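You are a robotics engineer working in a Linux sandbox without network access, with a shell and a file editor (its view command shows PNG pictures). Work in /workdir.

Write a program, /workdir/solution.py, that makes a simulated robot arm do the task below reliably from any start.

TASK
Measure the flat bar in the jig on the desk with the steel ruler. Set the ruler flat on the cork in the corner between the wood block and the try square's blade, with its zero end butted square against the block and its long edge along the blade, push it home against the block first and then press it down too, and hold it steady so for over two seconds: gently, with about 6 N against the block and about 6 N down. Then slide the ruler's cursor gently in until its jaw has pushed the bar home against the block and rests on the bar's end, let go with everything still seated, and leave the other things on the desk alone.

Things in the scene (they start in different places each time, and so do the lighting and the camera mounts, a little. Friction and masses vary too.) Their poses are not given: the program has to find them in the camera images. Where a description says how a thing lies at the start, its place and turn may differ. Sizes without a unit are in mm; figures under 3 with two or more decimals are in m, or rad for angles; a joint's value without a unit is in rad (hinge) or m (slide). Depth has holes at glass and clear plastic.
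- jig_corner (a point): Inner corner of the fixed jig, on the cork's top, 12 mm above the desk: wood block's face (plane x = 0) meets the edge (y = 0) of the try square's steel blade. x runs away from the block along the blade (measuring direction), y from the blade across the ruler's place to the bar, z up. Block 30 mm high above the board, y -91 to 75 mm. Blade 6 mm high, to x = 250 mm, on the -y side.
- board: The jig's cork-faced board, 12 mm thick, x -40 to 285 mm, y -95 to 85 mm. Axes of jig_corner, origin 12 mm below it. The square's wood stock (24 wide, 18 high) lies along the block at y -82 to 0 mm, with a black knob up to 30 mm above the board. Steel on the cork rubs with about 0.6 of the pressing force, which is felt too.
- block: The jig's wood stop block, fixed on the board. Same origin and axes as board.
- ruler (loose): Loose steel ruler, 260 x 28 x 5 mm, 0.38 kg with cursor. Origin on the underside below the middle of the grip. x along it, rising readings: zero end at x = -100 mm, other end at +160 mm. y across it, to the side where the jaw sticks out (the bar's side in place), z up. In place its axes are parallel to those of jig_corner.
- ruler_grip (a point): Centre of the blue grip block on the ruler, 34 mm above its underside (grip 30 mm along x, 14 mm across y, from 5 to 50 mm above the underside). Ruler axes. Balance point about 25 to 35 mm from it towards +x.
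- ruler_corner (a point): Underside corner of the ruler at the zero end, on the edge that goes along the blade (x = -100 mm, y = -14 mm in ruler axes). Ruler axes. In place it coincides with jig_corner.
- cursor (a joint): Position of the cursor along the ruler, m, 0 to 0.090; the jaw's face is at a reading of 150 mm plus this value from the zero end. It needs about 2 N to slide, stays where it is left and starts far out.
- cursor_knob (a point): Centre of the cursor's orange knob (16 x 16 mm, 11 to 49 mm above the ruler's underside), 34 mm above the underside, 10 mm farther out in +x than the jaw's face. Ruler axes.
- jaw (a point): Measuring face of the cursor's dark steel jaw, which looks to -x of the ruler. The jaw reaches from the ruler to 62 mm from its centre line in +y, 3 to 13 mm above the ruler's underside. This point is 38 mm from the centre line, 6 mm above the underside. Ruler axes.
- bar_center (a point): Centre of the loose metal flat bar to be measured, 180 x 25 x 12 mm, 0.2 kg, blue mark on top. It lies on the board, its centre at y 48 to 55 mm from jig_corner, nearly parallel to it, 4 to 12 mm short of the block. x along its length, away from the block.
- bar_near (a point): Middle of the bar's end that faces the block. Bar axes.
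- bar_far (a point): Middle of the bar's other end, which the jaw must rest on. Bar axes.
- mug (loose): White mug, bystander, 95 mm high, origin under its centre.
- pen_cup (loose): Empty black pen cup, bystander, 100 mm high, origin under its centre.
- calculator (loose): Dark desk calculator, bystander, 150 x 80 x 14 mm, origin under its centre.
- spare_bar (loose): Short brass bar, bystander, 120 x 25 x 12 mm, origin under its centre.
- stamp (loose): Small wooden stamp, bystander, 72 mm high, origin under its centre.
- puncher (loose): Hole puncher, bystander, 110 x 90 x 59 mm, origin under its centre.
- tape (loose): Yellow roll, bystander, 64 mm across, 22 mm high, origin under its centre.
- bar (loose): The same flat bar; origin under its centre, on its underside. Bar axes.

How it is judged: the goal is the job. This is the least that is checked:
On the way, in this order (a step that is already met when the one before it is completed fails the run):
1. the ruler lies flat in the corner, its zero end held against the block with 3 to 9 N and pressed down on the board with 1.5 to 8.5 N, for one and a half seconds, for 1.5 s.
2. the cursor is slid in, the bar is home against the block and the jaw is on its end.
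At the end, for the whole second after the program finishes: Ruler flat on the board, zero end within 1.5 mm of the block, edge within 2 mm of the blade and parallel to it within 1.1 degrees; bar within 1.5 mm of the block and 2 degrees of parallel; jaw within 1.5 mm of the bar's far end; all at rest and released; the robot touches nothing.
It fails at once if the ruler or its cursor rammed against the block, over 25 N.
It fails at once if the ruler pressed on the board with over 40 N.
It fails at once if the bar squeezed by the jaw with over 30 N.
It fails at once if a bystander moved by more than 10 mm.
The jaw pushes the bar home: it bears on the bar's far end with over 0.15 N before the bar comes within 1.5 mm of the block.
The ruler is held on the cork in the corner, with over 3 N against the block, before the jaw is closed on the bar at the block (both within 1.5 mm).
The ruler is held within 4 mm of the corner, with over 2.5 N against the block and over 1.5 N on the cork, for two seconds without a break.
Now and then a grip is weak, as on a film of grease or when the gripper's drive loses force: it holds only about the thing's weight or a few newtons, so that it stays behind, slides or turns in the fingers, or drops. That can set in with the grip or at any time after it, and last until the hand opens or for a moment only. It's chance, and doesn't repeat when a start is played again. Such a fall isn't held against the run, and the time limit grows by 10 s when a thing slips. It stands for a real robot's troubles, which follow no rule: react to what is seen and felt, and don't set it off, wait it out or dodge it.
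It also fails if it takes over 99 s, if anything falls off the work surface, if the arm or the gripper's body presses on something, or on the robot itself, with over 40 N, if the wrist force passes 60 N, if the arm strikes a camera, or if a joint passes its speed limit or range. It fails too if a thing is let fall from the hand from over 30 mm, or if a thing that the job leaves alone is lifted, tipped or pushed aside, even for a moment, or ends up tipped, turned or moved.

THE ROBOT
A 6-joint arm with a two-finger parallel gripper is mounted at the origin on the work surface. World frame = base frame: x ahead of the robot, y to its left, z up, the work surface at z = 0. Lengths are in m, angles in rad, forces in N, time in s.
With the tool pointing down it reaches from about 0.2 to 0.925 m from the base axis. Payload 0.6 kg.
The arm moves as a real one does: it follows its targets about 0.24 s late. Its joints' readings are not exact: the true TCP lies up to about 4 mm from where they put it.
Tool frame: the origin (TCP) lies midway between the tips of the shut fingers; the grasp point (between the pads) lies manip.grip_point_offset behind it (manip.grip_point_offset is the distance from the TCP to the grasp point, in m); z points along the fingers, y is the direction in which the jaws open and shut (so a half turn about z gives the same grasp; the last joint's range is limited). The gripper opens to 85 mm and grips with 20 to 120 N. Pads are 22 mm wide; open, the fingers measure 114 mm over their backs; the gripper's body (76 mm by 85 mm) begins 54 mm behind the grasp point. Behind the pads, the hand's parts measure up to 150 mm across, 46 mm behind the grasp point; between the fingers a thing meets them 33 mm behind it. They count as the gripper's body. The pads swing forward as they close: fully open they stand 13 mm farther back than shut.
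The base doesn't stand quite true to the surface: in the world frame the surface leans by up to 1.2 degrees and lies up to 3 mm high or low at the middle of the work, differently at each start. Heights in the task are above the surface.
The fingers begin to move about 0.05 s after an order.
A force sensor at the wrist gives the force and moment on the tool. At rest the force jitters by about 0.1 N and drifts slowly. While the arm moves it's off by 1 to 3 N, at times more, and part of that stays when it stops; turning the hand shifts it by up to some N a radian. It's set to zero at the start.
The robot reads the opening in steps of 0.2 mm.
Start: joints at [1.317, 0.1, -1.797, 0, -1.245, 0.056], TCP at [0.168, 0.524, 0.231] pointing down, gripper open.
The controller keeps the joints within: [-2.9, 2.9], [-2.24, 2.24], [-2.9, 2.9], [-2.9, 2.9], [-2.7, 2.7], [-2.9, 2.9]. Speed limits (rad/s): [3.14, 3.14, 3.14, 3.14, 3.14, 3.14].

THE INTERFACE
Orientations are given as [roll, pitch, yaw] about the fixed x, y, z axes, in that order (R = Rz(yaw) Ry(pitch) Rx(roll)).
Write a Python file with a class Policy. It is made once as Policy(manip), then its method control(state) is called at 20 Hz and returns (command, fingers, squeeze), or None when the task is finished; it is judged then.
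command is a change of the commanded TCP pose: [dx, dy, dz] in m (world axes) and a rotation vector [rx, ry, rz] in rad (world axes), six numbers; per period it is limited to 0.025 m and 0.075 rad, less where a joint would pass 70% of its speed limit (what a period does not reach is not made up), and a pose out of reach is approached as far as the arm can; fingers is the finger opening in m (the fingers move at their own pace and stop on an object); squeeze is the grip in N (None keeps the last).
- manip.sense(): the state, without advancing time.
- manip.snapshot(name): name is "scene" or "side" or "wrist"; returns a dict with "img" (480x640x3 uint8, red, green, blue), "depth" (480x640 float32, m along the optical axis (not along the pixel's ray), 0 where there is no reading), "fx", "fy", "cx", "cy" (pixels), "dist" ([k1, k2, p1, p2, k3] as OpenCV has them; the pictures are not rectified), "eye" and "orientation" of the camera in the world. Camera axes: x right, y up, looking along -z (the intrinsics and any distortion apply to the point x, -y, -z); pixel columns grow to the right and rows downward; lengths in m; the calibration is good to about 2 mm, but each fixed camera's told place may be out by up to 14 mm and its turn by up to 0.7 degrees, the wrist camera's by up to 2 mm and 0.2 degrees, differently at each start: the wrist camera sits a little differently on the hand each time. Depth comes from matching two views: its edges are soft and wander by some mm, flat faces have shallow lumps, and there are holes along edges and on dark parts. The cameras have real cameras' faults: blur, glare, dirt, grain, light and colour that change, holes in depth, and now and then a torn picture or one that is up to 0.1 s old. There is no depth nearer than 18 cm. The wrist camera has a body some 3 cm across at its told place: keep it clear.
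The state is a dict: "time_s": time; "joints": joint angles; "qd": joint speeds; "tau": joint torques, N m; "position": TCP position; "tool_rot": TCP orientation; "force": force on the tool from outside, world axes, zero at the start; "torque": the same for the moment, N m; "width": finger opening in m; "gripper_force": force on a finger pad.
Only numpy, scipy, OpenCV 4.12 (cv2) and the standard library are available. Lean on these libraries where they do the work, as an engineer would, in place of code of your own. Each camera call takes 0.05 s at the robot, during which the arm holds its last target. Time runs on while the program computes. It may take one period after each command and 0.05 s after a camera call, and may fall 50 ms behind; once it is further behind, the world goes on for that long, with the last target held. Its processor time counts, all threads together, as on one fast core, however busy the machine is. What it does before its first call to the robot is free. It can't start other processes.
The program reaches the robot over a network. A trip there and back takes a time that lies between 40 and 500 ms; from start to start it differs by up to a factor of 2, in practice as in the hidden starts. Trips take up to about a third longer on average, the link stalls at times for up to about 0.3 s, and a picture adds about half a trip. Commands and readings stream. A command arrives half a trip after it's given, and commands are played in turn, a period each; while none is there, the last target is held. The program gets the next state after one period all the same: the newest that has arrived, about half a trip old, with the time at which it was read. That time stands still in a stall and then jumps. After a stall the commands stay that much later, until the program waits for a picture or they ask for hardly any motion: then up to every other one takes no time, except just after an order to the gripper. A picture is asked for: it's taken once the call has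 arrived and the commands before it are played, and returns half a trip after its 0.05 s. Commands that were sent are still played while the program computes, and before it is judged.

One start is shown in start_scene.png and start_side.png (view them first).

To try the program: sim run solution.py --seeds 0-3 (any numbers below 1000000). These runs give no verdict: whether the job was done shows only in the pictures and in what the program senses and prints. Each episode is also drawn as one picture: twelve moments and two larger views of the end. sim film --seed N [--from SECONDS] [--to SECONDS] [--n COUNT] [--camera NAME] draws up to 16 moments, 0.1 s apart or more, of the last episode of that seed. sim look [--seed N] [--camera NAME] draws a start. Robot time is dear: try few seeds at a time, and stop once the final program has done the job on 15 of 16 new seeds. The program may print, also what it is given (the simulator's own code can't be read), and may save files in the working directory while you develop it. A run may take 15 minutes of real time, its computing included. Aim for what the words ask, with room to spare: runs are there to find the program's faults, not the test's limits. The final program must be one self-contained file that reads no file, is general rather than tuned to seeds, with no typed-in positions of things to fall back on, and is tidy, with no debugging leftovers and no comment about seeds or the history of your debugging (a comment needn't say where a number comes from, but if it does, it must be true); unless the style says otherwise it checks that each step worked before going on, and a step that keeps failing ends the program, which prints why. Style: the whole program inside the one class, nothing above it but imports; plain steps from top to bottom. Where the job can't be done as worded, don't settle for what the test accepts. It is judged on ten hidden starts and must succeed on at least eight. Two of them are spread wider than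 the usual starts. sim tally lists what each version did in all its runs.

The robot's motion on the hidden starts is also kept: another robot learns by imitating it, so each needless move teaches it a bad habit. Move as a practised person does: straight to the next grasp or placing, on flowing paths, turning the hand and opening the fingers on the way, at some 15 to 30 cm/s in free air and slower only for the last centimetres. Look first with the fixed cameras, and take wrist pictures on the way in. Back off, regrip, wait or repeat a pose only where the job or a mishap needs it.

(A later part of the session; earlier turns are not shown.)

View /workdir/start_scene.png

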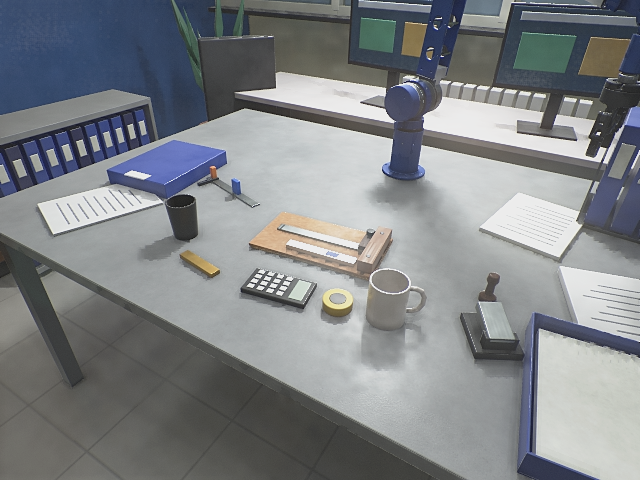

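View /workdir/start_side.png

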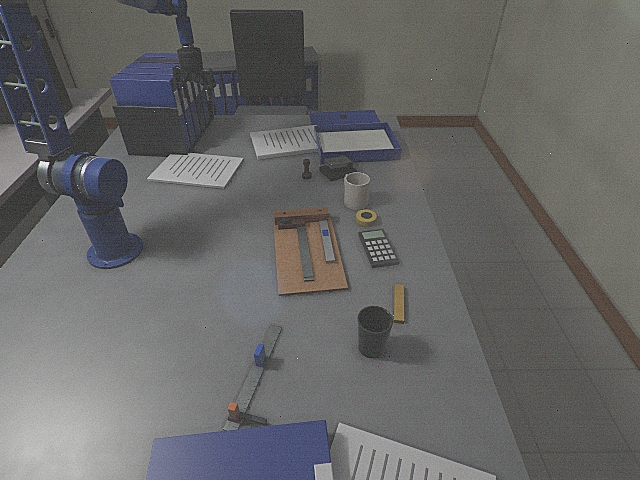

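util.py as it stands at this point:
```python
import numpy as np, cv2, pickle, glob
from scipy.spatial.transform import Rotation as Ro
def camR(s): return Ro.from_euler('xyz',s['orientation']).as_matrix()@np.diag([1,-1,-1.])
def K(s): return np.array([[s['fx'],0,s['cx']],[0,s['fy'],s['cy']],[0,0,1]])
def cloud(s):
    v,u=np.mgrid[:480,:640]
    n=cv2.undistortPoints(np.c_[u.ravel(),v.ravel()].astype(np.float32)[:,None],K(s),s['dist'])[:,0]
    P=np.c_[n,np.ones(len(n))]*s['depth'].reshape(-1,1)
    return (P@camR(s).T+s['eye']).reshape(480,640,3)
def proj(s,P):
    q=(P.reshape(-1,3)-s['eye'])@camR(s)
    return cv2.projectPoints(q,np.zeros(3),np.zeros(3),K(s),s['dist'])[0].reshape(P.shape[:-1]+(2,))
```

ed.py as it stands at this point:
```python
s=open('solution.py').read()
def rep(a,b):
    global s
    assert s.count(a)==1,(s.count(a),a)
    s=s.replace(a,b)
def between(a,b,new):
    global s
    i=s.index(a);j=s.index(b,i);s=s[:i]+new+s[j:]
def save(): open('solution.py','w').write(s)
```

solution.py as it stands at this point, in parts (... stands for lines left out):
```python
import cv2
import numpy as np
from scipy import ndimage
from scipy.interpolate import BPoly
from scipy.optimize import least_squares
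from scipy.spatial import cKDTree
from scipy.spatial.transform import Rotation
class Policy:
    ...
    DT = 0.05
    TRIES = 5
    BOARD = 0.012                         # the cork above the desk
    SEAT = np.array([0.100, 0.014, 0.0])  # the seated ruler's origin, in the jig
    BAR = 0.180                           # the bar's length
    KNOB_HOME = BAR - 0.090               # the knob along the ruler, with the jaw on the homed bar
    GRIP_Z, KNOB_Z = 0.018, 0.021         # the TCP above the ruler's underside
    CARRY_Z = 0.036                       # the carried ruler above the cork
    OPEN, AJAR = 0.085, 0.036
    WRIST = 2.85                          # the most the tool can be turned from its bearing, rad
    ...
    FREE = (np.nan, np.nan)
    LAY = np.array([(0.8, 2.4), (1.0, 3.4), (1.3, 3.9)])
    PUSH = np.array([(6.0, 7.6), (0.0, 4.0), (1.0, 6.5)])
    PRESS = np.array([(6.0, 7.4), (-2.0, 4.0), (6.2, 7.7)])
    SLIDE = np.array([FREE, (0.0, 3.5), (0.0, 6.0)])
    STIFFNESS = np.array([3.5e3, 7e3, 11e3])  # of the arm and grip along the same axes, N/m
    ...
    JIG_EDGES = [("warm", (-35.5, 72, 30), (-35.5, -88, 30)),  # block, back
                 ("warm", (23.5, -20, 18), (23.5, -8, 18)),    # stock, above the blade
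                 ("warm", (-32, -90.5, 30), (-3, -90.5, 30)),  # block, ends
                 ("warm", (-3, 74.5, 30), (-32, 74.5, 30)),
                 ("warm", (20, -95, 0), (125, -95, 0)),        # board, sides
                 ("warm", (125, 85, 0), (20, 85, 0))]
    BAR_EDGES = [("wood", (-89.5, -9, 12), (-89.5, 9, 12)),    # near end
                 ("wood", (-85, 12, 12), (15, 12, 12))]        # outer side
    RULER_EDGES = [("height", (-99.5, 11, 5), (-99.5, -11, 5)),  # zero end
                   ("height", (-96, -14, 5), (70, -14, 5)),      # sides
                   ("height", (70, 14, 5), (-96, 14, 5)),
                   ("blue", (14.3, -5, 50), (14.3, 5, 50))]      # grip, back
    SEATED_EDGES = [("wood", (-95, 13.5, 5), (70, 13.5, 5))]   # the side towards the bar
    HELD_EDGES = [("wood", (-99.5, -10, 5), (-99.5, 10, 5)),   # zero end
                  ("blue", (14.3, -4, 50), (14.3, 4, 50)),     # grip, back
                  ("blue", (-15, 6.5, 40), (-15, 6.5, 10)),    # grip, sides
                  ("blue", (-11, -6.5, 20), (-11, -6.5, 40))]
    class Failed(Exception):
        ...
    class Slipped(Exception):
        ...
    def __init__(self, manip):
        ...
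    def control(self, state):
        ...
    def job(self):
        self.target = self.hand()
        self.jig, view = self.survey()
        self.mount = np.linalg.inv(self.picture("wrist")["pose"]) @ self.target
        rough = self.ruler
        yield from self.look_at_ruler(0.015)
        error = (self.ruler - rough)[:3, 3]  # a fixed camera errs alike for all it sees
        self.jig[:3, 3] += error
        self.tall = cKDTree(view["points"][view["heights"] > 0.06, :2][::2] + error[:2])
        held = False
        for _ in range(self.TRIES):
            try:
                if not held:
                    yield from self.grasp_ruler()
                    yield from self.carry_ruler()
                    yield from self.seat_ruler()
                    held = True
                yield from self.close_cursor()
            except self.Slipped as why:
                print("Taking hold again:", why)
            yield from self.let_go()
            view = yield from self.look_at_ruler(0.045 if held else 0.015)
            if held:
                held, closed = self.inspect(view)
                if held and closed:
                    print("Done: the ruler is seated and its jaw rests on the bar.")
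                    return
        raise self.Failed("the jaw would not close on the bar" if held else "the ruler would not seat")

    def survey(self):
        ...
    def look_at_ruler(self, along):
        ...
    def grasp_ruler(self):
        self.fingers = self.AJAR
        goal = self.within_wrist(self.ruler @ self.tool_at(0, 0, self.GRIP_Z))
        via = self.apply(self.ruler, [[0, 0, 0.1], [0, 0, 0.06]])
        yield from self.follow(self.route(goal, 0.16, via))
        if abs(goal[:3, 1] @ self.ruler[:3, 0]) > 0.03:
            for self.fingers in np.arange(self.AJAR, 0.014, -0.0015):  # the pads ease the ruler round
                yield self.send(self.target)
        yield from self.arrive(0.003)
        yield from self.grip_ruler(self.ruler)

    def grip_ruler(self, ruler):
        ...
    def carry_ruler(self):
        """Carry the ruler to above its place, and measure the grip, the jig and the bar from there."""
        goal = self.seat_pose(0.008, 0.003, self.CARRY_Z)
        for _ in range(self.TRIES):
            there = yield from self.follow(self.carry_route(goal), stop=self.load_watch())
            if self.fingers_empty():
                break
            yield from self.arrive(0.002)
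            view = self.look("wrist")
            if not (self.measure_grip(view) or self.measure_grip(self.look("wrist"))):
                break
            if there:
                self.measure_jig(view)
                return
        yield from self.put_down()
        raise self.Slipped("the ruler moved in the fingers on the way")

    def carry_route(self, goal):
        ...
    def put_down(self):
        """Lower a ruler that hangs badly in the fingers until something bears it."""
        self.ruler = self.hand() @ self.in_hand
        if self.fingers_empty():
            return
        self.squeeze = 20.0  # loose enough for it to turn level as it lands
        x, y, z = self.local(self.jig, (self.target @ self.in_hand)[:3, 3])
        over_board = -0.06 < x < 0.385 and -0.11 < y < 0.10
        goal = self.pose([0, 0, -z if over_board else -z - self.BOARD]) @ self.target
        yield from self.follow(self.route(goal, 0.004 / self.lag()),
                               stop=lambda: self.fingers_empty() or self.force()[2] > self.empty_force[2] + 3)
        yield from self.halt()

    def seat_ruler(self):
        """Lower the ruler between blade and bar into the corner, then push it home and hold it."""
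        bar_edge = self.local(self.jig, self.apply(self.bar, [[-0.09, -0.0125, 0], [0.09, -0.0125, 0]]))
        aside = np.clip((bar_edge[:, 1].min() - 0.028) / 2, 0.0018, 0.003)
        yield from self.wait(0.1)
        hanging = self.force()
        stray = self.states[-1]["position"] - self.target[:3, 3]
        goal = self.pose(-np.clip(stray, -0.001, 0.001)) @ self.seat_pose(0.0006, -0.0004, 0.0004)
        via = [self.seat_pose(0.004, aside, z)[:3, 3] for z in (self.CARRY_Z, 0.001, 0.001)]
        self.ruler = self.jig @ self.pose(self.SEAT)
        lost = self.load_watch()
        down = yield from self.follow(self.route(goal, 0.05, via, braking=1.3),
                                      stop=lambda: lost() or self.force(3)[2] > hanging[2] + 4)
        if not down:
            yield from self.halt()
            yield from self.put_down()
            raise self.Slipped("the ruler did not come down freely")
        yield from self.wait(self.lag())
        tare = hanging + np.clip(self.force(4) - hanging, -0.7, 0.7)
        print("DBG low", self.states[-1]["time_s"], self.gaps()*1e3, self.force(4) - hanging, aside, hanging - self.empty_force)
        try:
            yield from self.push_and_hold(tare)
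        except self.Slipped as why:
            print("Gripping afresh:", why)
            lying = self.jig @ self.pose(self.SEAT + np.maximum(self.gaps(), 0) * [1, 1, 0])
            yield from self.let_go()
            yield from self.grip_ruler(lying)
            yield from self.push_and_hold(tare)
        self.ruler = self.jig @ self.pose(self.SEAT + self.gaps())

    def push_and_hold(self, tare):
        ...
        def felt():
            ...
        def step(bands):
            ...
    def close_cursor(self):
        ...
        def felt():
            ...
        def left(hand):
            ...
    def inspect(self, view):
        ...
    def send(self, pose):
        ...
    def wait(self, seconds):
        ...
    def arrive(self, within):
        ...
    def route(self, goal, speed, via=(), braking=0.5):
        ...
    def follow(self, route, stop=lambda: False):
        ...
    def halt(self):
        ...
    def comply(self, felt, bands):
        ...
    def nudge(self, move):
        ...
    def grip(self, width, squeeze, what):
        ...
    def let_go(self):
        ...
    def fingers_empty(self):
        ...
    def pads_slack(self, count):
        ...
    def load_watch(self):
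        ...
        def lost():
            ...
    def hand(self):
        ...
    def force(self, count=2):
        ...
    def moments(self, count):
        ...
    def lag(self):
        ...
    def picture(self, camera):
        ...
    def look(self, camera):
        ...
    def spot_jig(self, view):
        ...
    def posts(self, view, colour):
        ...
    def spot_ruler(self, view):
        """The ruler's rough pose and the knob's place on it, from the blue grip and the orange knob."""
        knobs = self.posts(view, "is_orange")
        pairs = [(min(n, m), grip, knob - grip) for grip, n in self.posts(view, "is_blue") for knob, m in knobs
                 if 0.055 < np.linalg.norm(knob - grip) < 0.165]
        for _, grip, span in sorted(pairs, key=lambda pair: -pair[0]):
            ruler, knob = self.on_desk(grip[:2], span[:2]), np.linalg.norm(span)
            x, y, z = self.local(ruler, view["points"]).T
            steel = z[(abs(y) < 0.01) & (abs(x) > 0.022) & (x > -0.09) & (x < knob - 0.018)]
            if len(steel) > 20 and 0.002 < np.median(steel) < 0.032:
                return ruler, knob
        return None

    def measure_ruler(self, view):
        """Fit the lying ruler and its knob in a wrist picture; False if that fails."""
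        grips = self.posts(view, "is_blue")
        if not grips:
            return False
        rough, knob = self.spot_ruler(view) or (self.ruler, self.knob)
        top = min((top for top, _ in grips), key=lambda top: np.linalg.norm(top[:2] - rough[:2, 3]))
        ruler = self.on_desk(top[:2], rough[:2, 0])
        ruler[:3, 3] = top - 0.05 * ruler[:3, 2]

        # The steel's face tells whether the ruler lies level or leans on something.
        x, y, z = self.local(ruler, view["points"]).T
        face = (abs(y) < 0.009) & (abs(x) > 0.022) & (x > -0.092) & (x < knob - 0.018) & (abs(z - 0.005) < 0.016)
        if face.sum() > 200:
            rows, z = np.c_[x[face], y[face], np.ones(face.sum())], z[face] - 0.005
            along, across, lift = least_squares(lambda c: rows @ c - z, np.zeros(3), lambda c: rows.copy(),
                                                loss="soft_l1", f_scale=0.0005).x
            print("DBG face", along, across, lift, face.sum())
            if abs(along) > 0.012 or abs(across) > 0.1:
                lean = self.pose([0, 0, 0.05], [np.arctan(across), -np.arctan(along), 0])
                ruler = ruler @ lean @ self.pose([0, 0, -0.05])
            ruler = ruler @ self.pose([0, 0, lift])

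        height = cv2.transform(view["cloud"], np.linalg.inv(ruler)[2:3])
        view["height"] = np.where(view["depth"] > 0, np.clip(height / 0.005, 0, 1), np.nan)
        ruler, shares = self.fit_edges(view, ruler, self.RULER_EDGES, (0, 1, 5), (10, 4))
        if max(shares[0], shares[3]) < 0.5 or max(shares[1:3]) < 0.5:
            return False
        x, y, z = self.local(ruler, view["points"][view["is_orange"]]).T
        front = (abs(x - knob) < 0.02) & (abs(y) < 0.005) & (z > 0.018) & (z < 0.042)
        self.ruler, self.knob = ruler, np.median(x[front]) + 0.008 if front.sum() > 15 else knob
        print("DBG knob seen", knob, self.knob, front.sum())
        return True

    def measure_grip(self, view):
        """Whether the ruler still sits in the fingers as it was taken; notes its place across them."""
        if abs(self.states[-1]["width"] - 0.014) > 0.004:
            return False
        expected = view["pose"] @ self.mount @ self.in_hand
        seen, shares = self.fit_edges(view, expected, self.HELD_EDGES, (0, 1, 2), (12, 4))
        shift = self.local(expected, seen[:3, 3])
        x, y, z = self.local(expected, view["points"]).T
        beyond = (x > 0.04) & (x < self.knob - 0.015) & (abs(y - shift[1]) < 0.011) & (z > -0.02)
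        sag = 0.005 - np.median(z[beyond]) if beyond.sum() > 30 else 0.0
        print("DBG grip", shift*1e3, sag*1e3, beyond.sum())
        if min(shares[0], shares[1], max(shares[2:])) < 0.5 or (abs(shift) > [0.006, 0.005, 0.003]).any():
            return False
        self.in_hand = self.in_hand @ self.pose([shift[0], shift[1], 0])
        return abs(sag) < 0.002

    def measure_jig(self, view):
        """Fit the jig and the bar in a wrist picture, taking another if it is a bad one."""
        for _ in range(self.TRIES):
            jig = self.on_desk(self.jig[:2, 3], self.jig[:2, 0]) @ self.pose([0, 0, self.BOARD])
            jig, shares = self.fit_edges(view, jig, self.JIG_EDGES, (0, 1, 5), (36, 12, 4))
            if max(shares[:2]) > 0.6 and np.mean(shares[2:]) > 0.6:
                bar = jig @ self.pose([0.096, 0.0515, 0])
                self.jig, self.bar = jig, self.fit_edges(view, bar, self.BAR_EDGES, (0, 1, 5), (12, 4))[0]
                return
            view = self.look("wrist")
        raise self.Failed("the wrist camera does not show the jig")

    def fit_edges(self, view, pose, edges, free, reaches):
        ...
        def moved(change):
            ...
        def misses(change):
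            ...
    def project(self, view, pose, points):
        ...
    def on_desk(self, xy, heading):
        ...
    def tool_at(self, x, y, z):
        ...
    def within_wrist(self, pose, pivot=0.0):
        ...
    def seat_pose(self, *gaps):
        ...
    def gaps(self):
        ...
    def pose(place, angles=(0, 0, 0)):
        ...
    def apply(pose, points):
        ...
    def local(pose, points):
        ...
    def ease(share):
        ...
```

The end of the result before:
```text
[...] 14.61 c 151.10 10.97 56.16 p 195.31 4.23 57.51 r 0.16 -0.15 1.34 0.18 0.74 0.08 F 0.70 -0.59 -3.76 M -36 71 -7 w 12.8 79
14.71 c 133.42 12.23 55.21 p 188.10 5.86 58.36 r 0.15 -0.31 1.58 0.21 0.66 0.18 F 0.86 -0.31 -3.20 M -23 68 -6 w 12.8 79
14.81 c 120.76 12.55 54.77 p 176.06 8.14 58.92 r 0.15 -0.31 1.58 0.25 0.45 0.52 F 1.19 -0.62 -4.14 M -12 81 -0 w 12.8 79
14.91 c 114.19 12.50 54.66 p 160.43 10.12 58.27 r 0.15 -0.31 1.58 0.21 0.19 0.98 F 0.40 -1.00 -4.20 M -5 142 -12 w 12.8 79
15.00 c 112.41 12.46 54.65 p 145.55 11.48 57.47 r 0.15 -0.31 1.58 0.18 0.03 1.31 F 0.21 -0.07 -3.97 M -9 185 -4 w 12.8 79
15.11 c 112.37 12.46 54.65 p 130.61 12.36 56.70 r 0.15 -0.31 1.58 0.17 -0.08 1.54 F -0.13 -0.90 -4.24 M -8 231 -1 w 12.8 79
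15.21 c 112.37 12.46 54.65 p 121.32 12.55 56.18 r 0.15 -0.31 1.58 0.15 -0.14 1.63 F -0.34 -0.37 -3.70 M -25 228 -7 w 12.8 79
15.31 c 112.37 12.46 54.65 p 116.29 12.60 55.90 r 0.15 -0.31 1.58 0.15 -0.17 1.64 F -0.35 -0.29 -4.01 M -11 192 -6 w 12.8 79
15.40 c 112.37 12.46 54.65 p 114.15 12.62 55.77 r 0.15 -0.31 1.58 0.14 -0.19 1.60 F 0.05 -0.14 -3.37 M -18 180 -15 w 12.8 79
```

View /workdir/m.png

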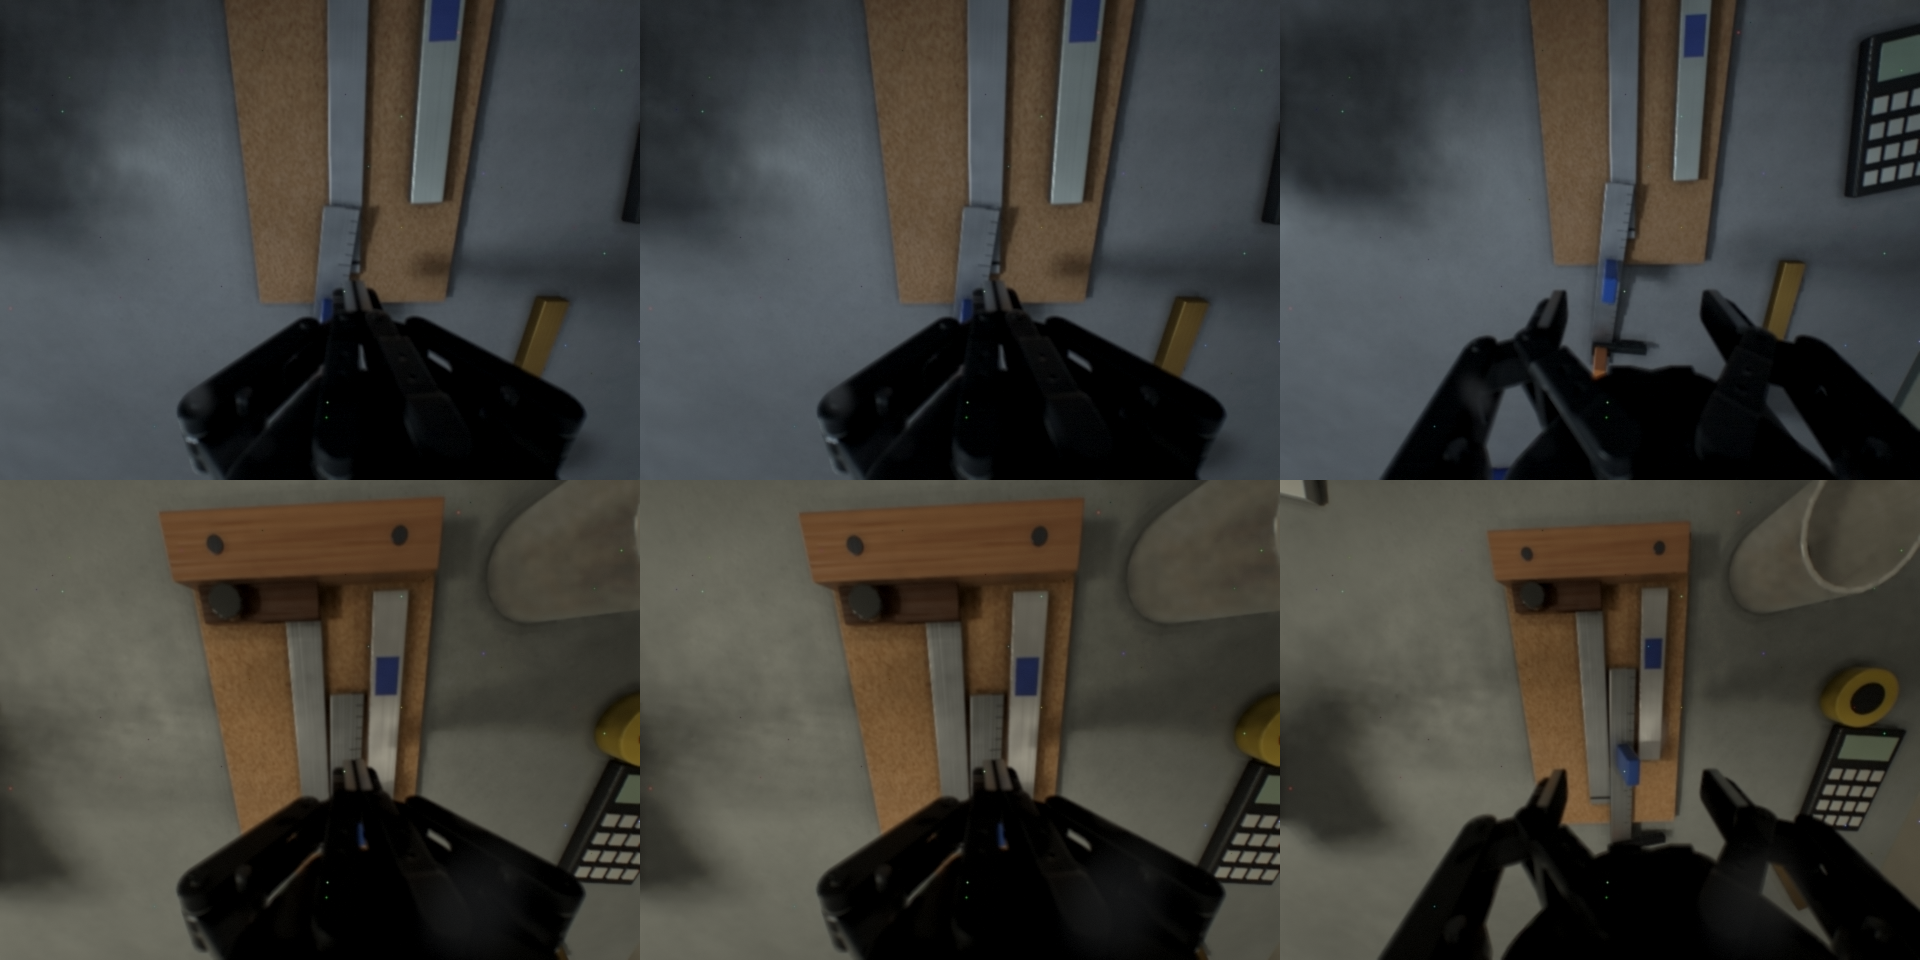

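```bash
cd /workdir; python3 -c "
from util import *
for f in sorted(glob.glob('data/[c-i]_*.pkl')):
    d=pickle.load(open(f,'rb'));L=d['log'];i=next(k for k,l in enumerate(L) if l[2]==0)
    M=np.array([l[0]['torque']@l[1][:3,1] for l in L]);e=np.median(M[i-1:i+3]);z0=L[i+8][0]['position'][2]
    j=next(k for k in range(i+8,len(L)) if L[k][0]['position'][2]>z0+.005)
    G=np.array([l[0]['gripper_force'] for l in L[j:j+50]])
    print(f,round(min(np.median(M[k:k+6]) for k in range(j,j+50))-e,3),round(np.median(M[j:j+60])-e,3),G.min().round())
"
```

```text
data/c_4.pkl 0.082 0.15 80.0
data/c_5.pkl 0.087 0.142 80.0
data/c_6.pkl 0.11 0.152 80.0
data/c_7.pkl 0.08 0.142 79.0
data/d_4.pkl 0.084 0.15 80.0
data/d_5.pkl 0.094 0.145 80.0
data/e_10.pkl 0.099 0.154 79.0
data/e_11.pkl 0.07 0.127 80.0
data/e_6.pkl 0.11 0.152 80.0
data/e_7.pkl 0.08 0.143 79.0
data/e_8.pkl 0.092 0.156 80.0
data/e_9.pkl 0.082 0.117 80.0
data/f_11.pkl 0.07 0.127 80.0
data/f_8.pkl 0.077 0.147 80.0
data/g_11.pkl 0.087 0.138 80.0
data/g_12.pkl 0.081 0.156 79.0
data/g_8.pkl 0.077 0.141 80.0
data/g_9.pkl 0.079 0.123 80.0
data/h_113.pkl -0.002 0.007 0.0
data/h_115.pkl 0.055 0.099 78.0
data/h_121.pkl 0.106 0.163 80.0
data/h_127.pkl 0.092 0.153 79.0
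data/i_20.pkl -0.005 0.006 0.0
data/i_21.pkl -0.002 0.119 0.0
```

```bash
cd /workdir; python3 - <<'E'
from ed import *
between("            if self.fingers_empty():\n                break","        yield from self.put_down()\n        raise self.Slipped(\"the ruler moved",'''            self.ruler = self.hand() @ self.in_hand
            yield from self.arrive(0.002)
            if self.fingers_empty():
                break
            view = self.look("wrist")
            if there:
                self.measure_jig(view)
            if not (self.measure_grip(view) or self.measure_grip(self.look("wrist"))):
                break
            if there:
                return
''')
rep('''        self.ruler = self.hand() @ self.in_hand
        if self.fingers_empty():
            return
''','''        if self.fingers_empty():
            return
        self.ruler = self.hand() @ self.in_hand
''')
rep("for z in (self.CARRY_Z, 0.001, 0.001)]","for z in (self.CARRY_Z, self.CARRY_Z, 0.001, 0.001)]")
rep("- hanging, -0.7, 0.7)","- hanging, -0.5, 0.5)")
rep('''        goal = self.within_wrist(self.ruler @ self.tool_at(0, 0, self.GRIP_Z))
''','''        height = self.GRIP_Z + 0.02 * abs(self.ruler[2, 1])  # higher on a ruler that leans sideways
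        goal = self.within_wrist(self.ruler @ self.tool_at(0, 0, height))
''')
between("        x, y, z = self.local(ruler, view[\"points\"]).T\n        face","        height = cv2.transform",'''        for band in (0.016, 0.006):
            x, y, z = (self.local(ruler, view["points"]) - [0, 0, 0.005]).T
            face = (abs(y) < 0.009) & (abs(x) > 0.022) & (x > -0.092) & (x < knob - 0.018) & (abs(z) < band)
            if face.sum() < 200:
                break
            rows, z = np.c_[x[face], y[face], np.ones(face.sum())], z[face]
            along, across, lift = least_squares(lambda c: rows @ c - z, np.zeros(3), lambda c: rows.copy(),
                                                loss="soft_l1", f_scale=0.0005).x
            print("DBG face", along, across, lift, face.sum())
            if abs(along) < 0.012 and abs(across) < 0.1:
                ruler = ruler @ self.pose([0, 0, lift])
                break
            lean = self.pose([0, 0, 0.05], [np.arctan(across), -np.arctan(along), 0])
            ruler = ruler @ lean @ self.pose([0, 0, -0.05])

''')
rep("        if min(shares[0], shares[1], max(shares[2:])) < 0.5 or (abs(shift)","        cues = sum(share > 0.5 for share in shares) + (beyond.sum() > 30)\n        if cues < 3 or (abs(shift)")
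rep('''        for _ in range(self.TRIES):
            jig = self.on_desk''','''        for enough in (0.85, 0.75, 0.6, 0.5):
            jig = self.on_desk''')
rep("np.mean(shares[2:]) > 0.6:","np.mean(shares[2:]) > enough:")
save()
E
cp solution.py solution_dbg.py; sed -i '/DBG/d' solution.py; cat solution.py | sed -n 1,420p
```

```text
import cv2
import numpy as np
from scipy import ndimage
from scipy.interpolate import BPoly
from scipy.optimize import least_squares
from scipy.spatial import cKDTree
from scipy.spatial.transform import Rotation


class Policy:
    """Seats the ruler in the jig's corner, holds it there, and closes its jaw on the bar.

    The steps are generators that yield one command a period. Poses are 4 x 4 matrices;
    lengths are in m unless marked otherwise.
    """

    DT = 0.05
    TRIES = 5
    BOARD = 0.012                         # the cork above the desk
    SEAT = np.array([0.100, 0.014, 0.0])  # the seated ruler's origin, in the jig
    BAR = 0.180                           # the bar's length
    KNOB_HOME = BAR - 0.090               # the knob along the ruler, with the jaw on the homed bar
    GRIP_Z, KNOB_Z = 0.018, 0.021         # the TCP above the ruler's underside
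    CARRY_Z = 0.036                       # the carried ruler above the cork
    OPEN, AJAR = 0.085, 0.036
    WRIST = 2.85                          # the most the tool can be turned from its bearing, rad

    # Wanted forces from block, blade and cork: (least, most) in N, or FREE.
    # What is felt from the block includes a little friction on the cork.
    FREE = (np.nan, np.nan)
    LAY = np.array([(0.8, 2.4), (1.0, 3.4), (1.3, 3.9)])
    PUSH = np.array([(6.0, 7.6), (0.0, 4.0), (1.0, 6.5)])
    PRESS = np.array([(6.0, 7.4), (-2.0, 4.0), (6.2, 7.7)])
    SLIDE = np.array([FREE, (0.0, 3.5), (0.0, 6.0)])
    STIFFNESS = np.array([3.5e3, 7e3, 11e3])  # of the arm and grip along the same axes, N/m

    # Edges to fit: picture layer, start and end in mm. The layer is higher on the edge's left.
    # In the pictures, edges lie about half a millimetre inside the things.
    JIG_EDGES = [("warm", (-35.5, 72, 30), (-35.5, -88, 30)),  # block, back
                 ("warm", (23.5, -20, 18), (23.5, -8, 18)),    # stock, above the blade
                 ("warm", (-32, -90.5, 30), (-3, -90.5, 30)),  # block, ends
                 ("warm", (-3, 74.5, 30), (-32, 74.5, 30)),
                 ("warm", (20, -95, 0), (125, -95, 0)),        # board, sides
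                 ("warm", (125, 85, 0), (20, 85, 0))]
    BAR_EDGES = [("wood", (-89.5, -9, 12), (-89.5, 9, 12)),    # near end
                 ("wood", (-85, 12, 12), (15, 12, 12))]        # outer side
    RULER_EDGES = [("height", (-99.5, 11, 5), (-99.5, -11, 5)),  # zero end
                   ("height", (-96, -14, 5), (70, -14, 5)),      # sides
                   ("height", (70, 14, 5), (-96, 14, 5)),
                   ("blue", (14.3, -5, 50), (14.3, 5, 50))]      # grip, back
    SEATED_EDGES = [("wood", (-95, 13.5, 5), (70, 13.5, 5))]   # the side towards the bar
    HELD_EDGES = [("wood", (-99.5, -10, 5), (-99.5, 10, 5)),   # zero end
                  ("blue", (14.3, -4, 50), (14.3, 4, 50)),     # grip, back
                  ("blue", (-15, 6.5, 40), (-15, 6.5, 10)),    # grip, sides
                  ("blue", (-11, -6.5, 20), (-11, -6.5, 40))]

    class Failed(Exception):
        """A step that cannot be done."""

    class Slipped(Exception):
        """The thing in the fingers did not go with the hand."""

    def __init__(self, manip):
        cv2.setNumThreads(1)
        self.manip = manip
        self.states = []
        self.rays = {}
        self.trips = []
        self.target = None          # the commanded TCP pose
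        self.fingers, self.squeeze = self.OPEN, 80.0
        self.desk = np.zeros(3)     # z = desk . (x, y, 1)
        self.jig = self.ruler = self.bar = None
        self.knob = None            # the knob's place along the ruler
        self.in_hand = None         # the ruler in the tool frame
        self.tall = None            # where things stand that the carried ruler must go round
        self.mount = None           # the tool in the wrist camera's frame
        self.steps = self.job()

    def control(self, state):
        self.states.append(state)
        try:
            return next(self.steps, None)
        except self.Failed as why:
            print("Stopped:", why)
            return None

    # ------------------------------------------------------------------ the job

    def job(self):
        self.target = self.hand()
        self.jig, view = self.survey()
        self.mount = np.linalg.inv(self.picture("wrist")["pose"]) @ self.target
        rough = self.ruler
        yield from self.look_at_ruler(0.015)
        error = (self.ruler - rough)[:3, 3]  # a fixed camera errs alike for all it sees
        self.jig[:3, 3] += error
        self.tall = cKDTree(view["points"][view["heights"] > 0.06, :2][::2] + error[:2])
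        held = False
        for _ in range(self.TRIES):
            try:
                if not held:
                    yield from self.grasp_ruler()
                    yield from self.carry_ruler()
                    yield from self.seat_ruler()
                    held = True
                yield from self.close_cursor()
            except self.Slipped as why:
                print("Taking hold again:", why)
            yield from self.let_go()
            view = yield from self.look_at_ruler(0.045 if held else 0.015)
            if held:
                held, closed = self.inspect(view)
                if held and closed:
                    print("Done: the ruler is seated and its jaw rests on the bar.")
                    return
        raise self.Failed("the jaw would not close on the bar" if held else "the ruler would not seat")

    def survey(self):
        """Find the ruler roughly with a fixed camera; returns the jig's rough pose and the picture."""
        for camera in ("side", "scene") * 3:
            view = self.look(camera)
            jig, ruler = self.spot_jig(view), self.spot_ruler(view)
            if jig is not None and ruler is not None:
                self.ruler, self.knob = ruler
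                return jig, view
        raise self.Failed("the fixed cameras do not show the jig and the ruler")

    def look_at_ruler(self, along):
        """Go above the ruler and measure its pose with the wrist camera."""
        for _ in range(2):
            goal = self.on_desk(self.ruler[:2, 3], self.ruler[:2, 0]) @ self.tool_at(along, 0, 0.13)
            goal = self.within_wrist(goal, pivot=self.knob - along)
            rise = self.target[:3, 3].copy()
            rise[2] = max(rise[2], goal[2, 3] - 0.02)
            for pose in self.route(goal, 0.28, via=[rise]):
                if pose[2, 3] > goal[2, 3] - 0.04:
                    self.fingers = self.OPEN
                yield self.send(pose)
            yield from self.arrive(0.002)
            for _ in range(3):
                view = self.look("wrist")
                if self.measure_ruler(view):
                    return view
            self.survey()
        raise self.Failed("the wrist camera does not show the ruler")

    def grasp_ruler(self):
        self.fingers = self.AJAR
        height = self.GRIP_Z + 0.02 * abs(self.ruler[2, 1])  # higher on a ruler that leans sideways
        goal = self.within_wrist(self.ruler @ self.tool_at(0, 0, height))
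        via = self.apply(self.ruler, [[0, 0, 0.1], [0, 0, 0.06]])
        yield from self.follow(self.route(goal, 0.16, via))
        if abs(goal[:3, 1] @ self.ruler[:3, 0]) > 0.03:
            for self.fingers in np.arange(self.AJAR, 0.014, -0.0015):  # the pads ease the ruler round
                yield self.send(self.target)
        yield from self.arrive(0.003)
        yield from self.grip_ruler(self.ruler)

    def grip_ruler(self, ruler):
        yield from self.grip(0.014, 80.0, "the ruler's grip")
        x, _, z = self.local(ruler, self.hand()[:3, 3])
        self.in_hand = np.linalg.inv(self.tool_at(x, 0, z))

    def carry_ruler(self):
        """Carry the ruler to above its place, and measure the grip, the jig and the bar from there."""
        goal = self.seat_pose(0.008, 0.003, self.CARRY_Z)
        for _ in range(self.TRIES):
            there = yield from self.follow(self.carry_route(goal), stop=self.load_watch())
            self.ruler = self.hand() @ self.in_hand
            yield from self.arrive(0.002)
            if self.fingers_empty():
                break
            view = self.look("wrist")
            if there:
                self.measure_jig(view)
            if not (self.measure_grip(view) or self.measure_grip(self.look("wrist"))):
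                break
            if there:
                return
        yield from self.put_down()
        raise self.Slipped("the ruler moved in the fingers on the way")

    def carry_route(self, goal):
        """An arc that comes in along the blade, bowed towards the robot if tall things are in the way."""
        outline = self.apply(self.in_hand, [[0.16, 0.014, 0], [0.16, -0.014, 0], [self.knob, 0.062, 0],
                                            [0, 0.07, 0], [0, -0.07, 0], [-0.1, 0, 0]])
        up = np.r_[self.target[:2, 3], goal[2, 3] + 0.008]
        lead = 0.5 * np.linalg.norm((goal[:3, 3] - up)[:2])
        options = []
        for bow in (0, 0.04, 0.08, 0.12, 0.18):
            route = self.route(goal, 0.2, via=[up, goal[:3, 3] + self.jig[:3, :3] @ [lead, -bow, 0]])
            swept = np.array([self.apply(pose, outline)[:, :2] for pose in route])
            room = self.tall.query(swept, k=3, distance_upper_bound=0.05)[0][..., 2].min(1)
            if room.min() > min(0.035, room[0], room[-1]) - 0.005:
                return route
            options.append((room.min(), route))
        return max(options, key=lambda option: option[0])[1]

    def put_down(self):
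        """Lower a ruler that hangs badly in the fingers until something bears it."""
        if self.fingers_empty():
            return
        self.ruler = self.hand() @ self.in_hand
        self.squeeze = 20.0  # loose enough for it to turn level as it lands
        x, y, z = self.local(self.jig, (self.target @ self.in_hand)[:3, 3])
        over_board = -0.06 < x < 0.385 and -0.11 < y < 0.10
        goal = self.pose([0, 0, -z if over_board else -z - self.BOARD]) @ self.target
        yield from self.follow(self.route(goal, 0.004 / self.lag()),
                               stop=lambda: self.fingers_empty() or self.force()[2] > self.empty_force[2] + 3)
        yield from self.halt()

    def seat_ruler(self):
        """Lower the ruler between blade and bar into the corner, then push it home and hold it."""
        bar_edge = self.local(self.jig, self.apply(self.bar, [[-0.09, -0.0125, 0], [0.09, -0.0125, 0]]))
        aside = np.clip((bar_edge[:, 1].min() - 0.028) / 2, 0.0018, 0.003)
        yield from self.wait(0.1)
        hanging = self.force()
        stray = self.states[-1]["position"] - self.target[:3, 3]
        goal = self.pose(-np.clip(stray, -0.001, 0.001)) @ self.seat_pose(0.0006, -0.0004, 0.0004)
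        via = [self.seat_pose(0.004, aside, z)[:3, 3] for z in (self.CARRY_Z, self.CARRY_Z, 0.001, 0.001)]
        self.ruler = self.jig @ self.pose(self.SEAT)
        lost = self.load_watch()
        down = yield from self.follow(self.route(goal, 0.05, via, braking=1.3),
                                      stop=lambda: lost() or self.force(3)[2] > hanging[2] + 4)
        if not down:
            yield from self.halt()
            yield from self.put_down()
            raise self.Slipped("the ruler did not come down freely")
        yield from self.wait(self.lag())
        tare = hanging + np.clip(self.force(4) - hanging, -0.5, 0.5)
        try:
            yield from self.push_and_hold(tare)
        except self.Slipped as why:
            print("Gripping afresh:", why)
            lying = self.jig @ self.pose(self.SEAT + np.maximum(self.gaps(), 0) * [1, 1, 0])
            yield from self.let_go()
            yield from self.grip_ruler(lying)
            yield from self.push_and_hold(tare)
        self.ruler = self.jig @ self.pose(self.SEAT + self.gaps())

    def push_and_hold(self, tare):
        """Lay the ruler lightly on the cork, push it home against the block, press down too, and hold."""
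        began = self.states[-1]["time_s"]

        def felt():
            return self.force() - tare

        def step(bands):
            if (self.gaps() < -0.003).any() or self.pads_slack(10):
                raise self.Slipped("the ruler gives in the fingers")
            if self.states[-1]["time_s"] > began + 45 * self.lag():
                raise self.Slipped("the forces on the ruler do not settle")
            return self.nudge(self.comply(felt(), bands))

        while (felt() < self.LAY[:, 0])[1:].any():
            yield step(self.LAY)
        while felt()[0] < self.PUSH[0, 0] - 0.5:
            yield step(self.PUSH)
        steady_since = self.states[-1]["time_s"]
        while self.states[-1]["time_s"] < steady_since + 2.5:
            yield step(self.PRESS)
            if (abs(felt() - self.PRESS.mean(1))[[0, 2]] > 1.3).any():
                steady_since = self.states[-1]["time_s"]

    def close_cursor(self):
        """Take the knob and slide it in until the bar is felt to stop at the block."""
        yield from self.let_go()
        self.fingers = self.AJAR
        goal = self.ruler @ self.tool_at(self.knob, 0, self.KNOB_Z)
        # The bar's push on the jaw would swing the zero end off the blade: the hand leans against that.
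        goal[:3, :3] = (self.jig @ self.pose([0, 0, 0], [0, 0, 0.002]) @ self.tool_at(0, 0, 0))[:3, :3]
        x, _, z = self.local(self.ruler, self.target[:3, 3])
        arc = [self.apply(self.ruler, [along, 0, max(z, 0.035)]) for along in (x, self.knob)]
        yield from self.follow(self.route(goal, 0.18, arc))
        yield from self.arrive(0.003)
        yield from self.grip(0.016, 40.0, "the cursor's knob")

        def felt():
            return self.force() - self.empty_force

        def left(hand):
            return self.local(self.ruler, hand[:3, 3])[0] - self.KNOB_HOME - offset

        offset = self.local(self.ruler, self.hand()[:3, 3])[0] - self.knob
        bar_gap = np.clip(self.local(self.jig, self.apply(self.bar, [-0.09, 0, 0]))[0], 0.004, 0.012)
        creep = 0.0005 / self.lag()
        speed, drags = 0.0, []
        while True:
            to_go = left(self.hand())
            if 0.0015 < to_go < bar_gap - 0.0005:
                drags.append(felt()[0])
            drag = np.clip(np.median(drags), 2.5, 6.0) if drags else 4.0
            if felt()[0] > (drag + 2.5 if to_go < 0.003 else 10.0):
                break
            if to_go < -0.004:
                raise self.Slipped("the hand went on without the cursor")
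            pace = np.interp(left(self.target), [0.0005, 0.003, bar_gap + 0.001, bar_gap + 0.02],
                             [creep, 4 * creep, 6 * creep, 0.045])
            speed = min(speed + 0.006, pace)
            move = self.comply(felt(), self.SLIDE)
            move[0] = -speed * self.DT
            yield self.nudge(move)
        yield from self.wait(0.2)

    def inspect(self, view):
        """Whether the ruler is seen to be seated, and whether the jaw is closed on the homed bar."""
        self.measure_jig(view)
        self.ruler, _ = self.fit_edges(view, self.ruler, self.SEATED_EDGES, (1, 5), (3,))
        zero_end, far_end, jaw = self.local(self.jig, self.apply(
            self.ruler, [[-0.1, -0.014, 0], [0.15, -0.014, 0], [self.knob - 0.01, 0.038, 0]]))
        seated = zero_end[0] < 0.0014 and max(*zero_end[1:], *far_end[1:]) < 0.0018
        closed = jaw[0] < self.BAR + 0.0014  # the bar lies between jaw and block, so this bounds both gaps
        return seated, closed

    # ------------------------------------------------------------------ moving and feeling

    def send(self, pose):
        turn = Rotation.from_matrix(pose[:3, :3] @ self.target[:3, :3].T).as_rotvec()
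        command = np.r_[pose[:3, 3] - self.target[:3, 3], turn]
        self.target = pose
        return command, self.fingers, self.squeeze

    def wait(self, seconds):
        for _ in range(round(seconds / self.DT)):
            yield self.send(self.target)

    def arrive(self, within):
        """Let the arm catch up with its target."""
        for _ in range(round(2 * self.lag() / self.DT)):
            if np.linalg.norm(self.states[-1]["position"] - self.target[:3, 3]) < within:
                return
            yield self.send(self.target)

    def route(self, goal, speed, via=(), braking=0.5):
        """A pose for each period along a Bezier curve to `goal`, with the control points `via`."""
        start, starting = self.target, 0.5
        path = BPoly(np.array([start[:3, 3], *via, goal[:3, 3]])[:, None], [0, 1])(np.linspace(0, 1, 200))
        arc = np.r_[0, np.cumsum(np.linalg.norm(np.diff(path, axis=0), axis=1))]
        turn = Rotation.from_matrix(goal[:3, :3] @ start[:3, :3].T).as_rotvec()
        duration = max(arc[-1] / speed, np.linalg.norm(turn) / 0.5, 0.4) + (starting + braking) / 2
        t = np.arange(self.DT / 2, duration, self.DT)
        pace = self.ease(t / starting) * self.ease((duration - t) / braking)
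        share = np.cumsum(pace) / pace.sum()
        poses = np.tile(np.eye(4), (len(t), 1, 1))
        poses[:, :3, 3] = np.transpose([np.interp(share * arc[-1], arc, axis) for axis in path.T])
        turns = Rotation.from_rotvec(np.outer(self.ease((share - 0.05) / 0.7), turn))
        poses[:, :3, :3] = turns.as_matrix() @ start[:3, :3]
        return poses

    def follow(self, route, stop=lambda: False):
        """Play a route; False if `stop` ended it early."""
        for pose in route:
            if stop():
                return False
            yield self.send(pose)
        return True

    def halt(self):
        """Take back the part of a descent that the arm has not yet made."""
        ahead = self.states[-1]["position"][2] - self.target[2, 3]
        yield self.send(self.pose([0, 0, np.clip(ahead, 0, 0.015)]) @ self.target)

    def comply(self, felt, bands):
        """This period's move along the jig's axes that brings the forces into their bands.

        Within a band nothing moves, so that the arm does not hunt through the play in its joints.
        """
        outside = (felt < bands[:, 0]) | (felt > bands[:, 1])
        error = np.where(outside, felt - bands.mean(1), 0)
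        return 0.4 * np.clip(error, -6, 10) / self.STIFFNESS * self.DT / self.lag()

    def nudge(self, move):
        """Shift the target along the jig's axes, unless the readings have stalled."""
        fresh = self.states[-1]["time_s"] > self.states[-3]["time_s"]
        return self.send(self.pose(self.jig[:3, :3] @ move * fresh) @ self.target)

    def grip(self, width, squeeze, what):
        self.fingers, self.squeeze = 0.0, squeeze
        yield from self.wait(0.1)
        self.empty_force, self.empty_moment = self.force(), np.median(self.moments(4))
        for _ in range(40):
            yield self.send(self.target)
            before, now = self.states[-3], self.states[-1]
            still = now["time_s"] > before["time_s"] and abs(now["width"] - before["width"]) < 0.0005
            if still and abs(now["width"] - width) < 0.004:
                return
        raise self.Slipped("the fingers did not close on " + what)

    def let_go(self):
        self.fingers = max(self.fingers, self.AJAR)
        for _ in range(40):
            if self.states[-1]["width"] > 0.02:
                return
            yield self.send(self.target)
        raise self.Failed("the fingers do not open")

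    def fingers_empty(self):
        return self.states[-1]["width"] < 0.008

    def pads_slack(self, count):
        """Whether the pads have lacked their force in each of the latest readings."""
        return max(state["gripper_force"] for state in self.states[-count:]) < 0.75 * self.squeeze

    def load_watch(self):
        """A test that fires when the pads go slack or do not bear the moment of the ruler's long end."""
        lifted = self.states[-1]["position"][2] + 0.005
        borne = []

        def lost():
            if borne or self.gaps()[2] > 0.025 or self.states[-1]["position"][2] > lifted:
                borne.append(self.moments(1)[0] - self.empty_moment)
            return self.pads_slack(2) or (len(borne) >= 6 and np.median(borne[-6:]) < 0.04)

        return lost

    def hand(self):
        return self.pose(self.states[-1]["position"], self.states[-1]["tool_rot"])

    def force(self, count=2):
        """The latest force on the tool, along the jig's axes."""
```

```bash
cd /workdir; python3 - <<'E'
from ed import *
rep('''        self.mount = np.linalg.inv(self.picture("wrist")["pose"]) @ self.target
''','''        camera, state = self.picture("wrist")["pose"], self.manip.sense()
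        self.mount = np.linalg.inv(camera) @ self.pose(state["position"], state["tool_rot"])
''')
rep('''        self.steps = self.job()''','''        self.empty_force = self.empty_moment = None  # the sensor just before the latest grip
        self.steps = self.job()''')
rep('''            for self.fingers in np.arange(self.AJAR, 0.014, -0.0015):  # the pads ease the ruler round
''','''            while self.fingers > 0.014:  # the wrist is at its limit: the pads ease the ruler round
                self.fingers -= 0.0015
''')
rep('''    def grasp_ruler(self):
''','''    def grasp_ruler(self):
        """Go down around the blue grip and close on it."""
''')
rep('''    def grip_ruler(self, ruler):
''','''    def grip_ruler(self, ruler):
        """Close on the ruler that lies at this pose; the pads centre it and turn it square."""
''')
rep('''                yield from self.close_cursor()
''','''                yield from self.grasp_knob()
                yield from self.slide_cursor()
''')
rep('''    def close_cursor(self):
        """Take the knob and slide it in until the bar is felt to stop at the block."""
''','''    def grasp_knob(self):
        """Let go of the grip, move along the ruler and close on the cursor's knob."""
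''')
between('''        def felt():
            return self.force() - self.empty_force''','''        bar_gap = np.clip''','''    def slide_cursor(self):
        """Slide the cursor in, ever slower, until the bar is felt to stop at the block."""
        home = self.local(self.jig, self.hand()[:3, 3])[0] - self.knob + self.KNOB_HOME
''')
between('''            to_go = left(self.hand())''','''            move[0] = -speed''','''            felt = self.force() - self.empty_force
            to_go, to_send = self.local(self.jig, [self.hand()[:3, 3], self.target[:3, 3]])[:, 0] - home
            if 0.0015 < to_go < bar_gap - 0.0005:
                drags.append(felt[0])  # the friction of the cursor and the bar together
            drag = np.clip(np.median(drags), 2.5, 6.0) if drags else 3.5
            if felt[0] > (drag + 2.5 if to_go < 0.003 else 10.0):
                break
            if to_go < -0.004:
                raise self.Slipped("the hand went on without the cursor")
            pace = np.interp(to_send, [0.0005, 0.003, bar_gap + 0.001, bar_gap + 0.02],
                             [creep, 4 * creep, 6 * creep, 0.045])
            speed = min(speed + 0.006, pace)
            move = self.comply(felt, self.SLIDE)
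''')
between('''        bar_edge = self.local''','''        yield from self.wait(0.1)
        hanging''','''        bar_edge = self.local(self.jig, self.apply(self.bar, [[-0.09, -0.0125, 0], [0.09, -0.0125, 0]]))
        aside = np.clip((bar_edge[:, 1].min() - 0.028) / 2, 0.0018, 0.003)  # clear of blade and bar
        back = 0.004 + max(self.KNOB_HOME - self.knob, 0)                   # and the jaw of the bar's end
''')
rep("self.seat_pose(0.004, aside, z)","self.seat_pose(back, aside, z)")
rep('''                steady_since = self.states[-1]["time_s"]

''','''                steady_since = self.states[-1]["time_s"]
        against, _, down = self.force(40) - tare
        print(f"Held for 2.5 s with {against:.1f} N against the block and {down:.1f} N down.")

''')
rep('''        seated = zero_end[0]''','''        print("Zero end {:.1f} mm from the block, edge {:.1f} to {:.1f} mm from the blade, jaw at {:.1f} mm."
              .format(*1000 * np.r_[zero_end[:2], far_end[1], jaw[0]]))
        seated = zero_end[0]''')
rep("Lay the ruler lightly on the cork, push it home against the block, press down too, and hold.","Lay the ruler lightly on the cork and the blade, push it home, press down too, and hold.")
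save()
E
python3 -m py_compile solution.py; awk 'length>115' solution.py; sim run solution.py --seeds 200-203 | tee final.txt | sed 's/peaks (.*)://' | grep -v printed
```

```text
seed 200: ran (42.9 s, 0.33 s of it while the program computed)
   {'wrist_N': 9.68, 'joint_speed': 0.28}
    Taking hold again: the ruler moved in the fingers on the way
    Taking hold again: the ruler moved in the fingers on the way
    Held for 2.5 s with 7.3 N against the block and 6.3 N down.
    Zero end -0.1 mm from the block, edge 0.5 to -0.5 mm from the blade, jaw at 180.1 mm.
    Done: the ruler is seated and its jaw rests on the bar.
seed 201: ran (31.91 s, 0.18 s of it while the program computed)
   {'wrist_N': 8.38, 'joint_speed': 0.27}
    Held for 2.5 s with 6.2 N against the block and 6.2 N down.
    Zero end 0.1 mm from the block, edge 0.4 to -0.2 mm from the blade, jaw at 180.2 mm.
    Done: the ruler is seated and its jaw rests on the bar.
seed 202: ran (34.52 s, 0.22 s of it while the program computed)
   {'wrist_N': 8.8, 'joint_speed': 0.3}
    Held for 2.5 s with 6.4 N against the block and 6.4 N down.
    Zero end -0.1 mm from the block, edge 0.2 to 0.2 mm from the blade, jaw at 180.1 mm.
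    Done: the ruler is seated and its jaw rests on the bar.
seed 203: ran (30.43 s, 0.28 s of it while the program computed)
   {'wrist_N': 9.0, 'joint_speed': 0.27}
    Held for 2.5 s with 6.5 N against the block and 6.3 N down.
    Zero end 0.2 mm from the block, edge 0.6 to -0.5 mm from the blade, jaw at 179.7 mm.
    Done: the ruler is seated and its jaw rests on the bar.
seed 200 drawn, picture: /workdir/pics/film_45_200.png
seed 201 drawn, picture: /workdir/pics/film_45_201.png
seed 202 drawn, picture: /workdir/pics/film_45_202.png
seed 203 drawn, picture: /workdir/pics/film_45_203.png
4 run
```

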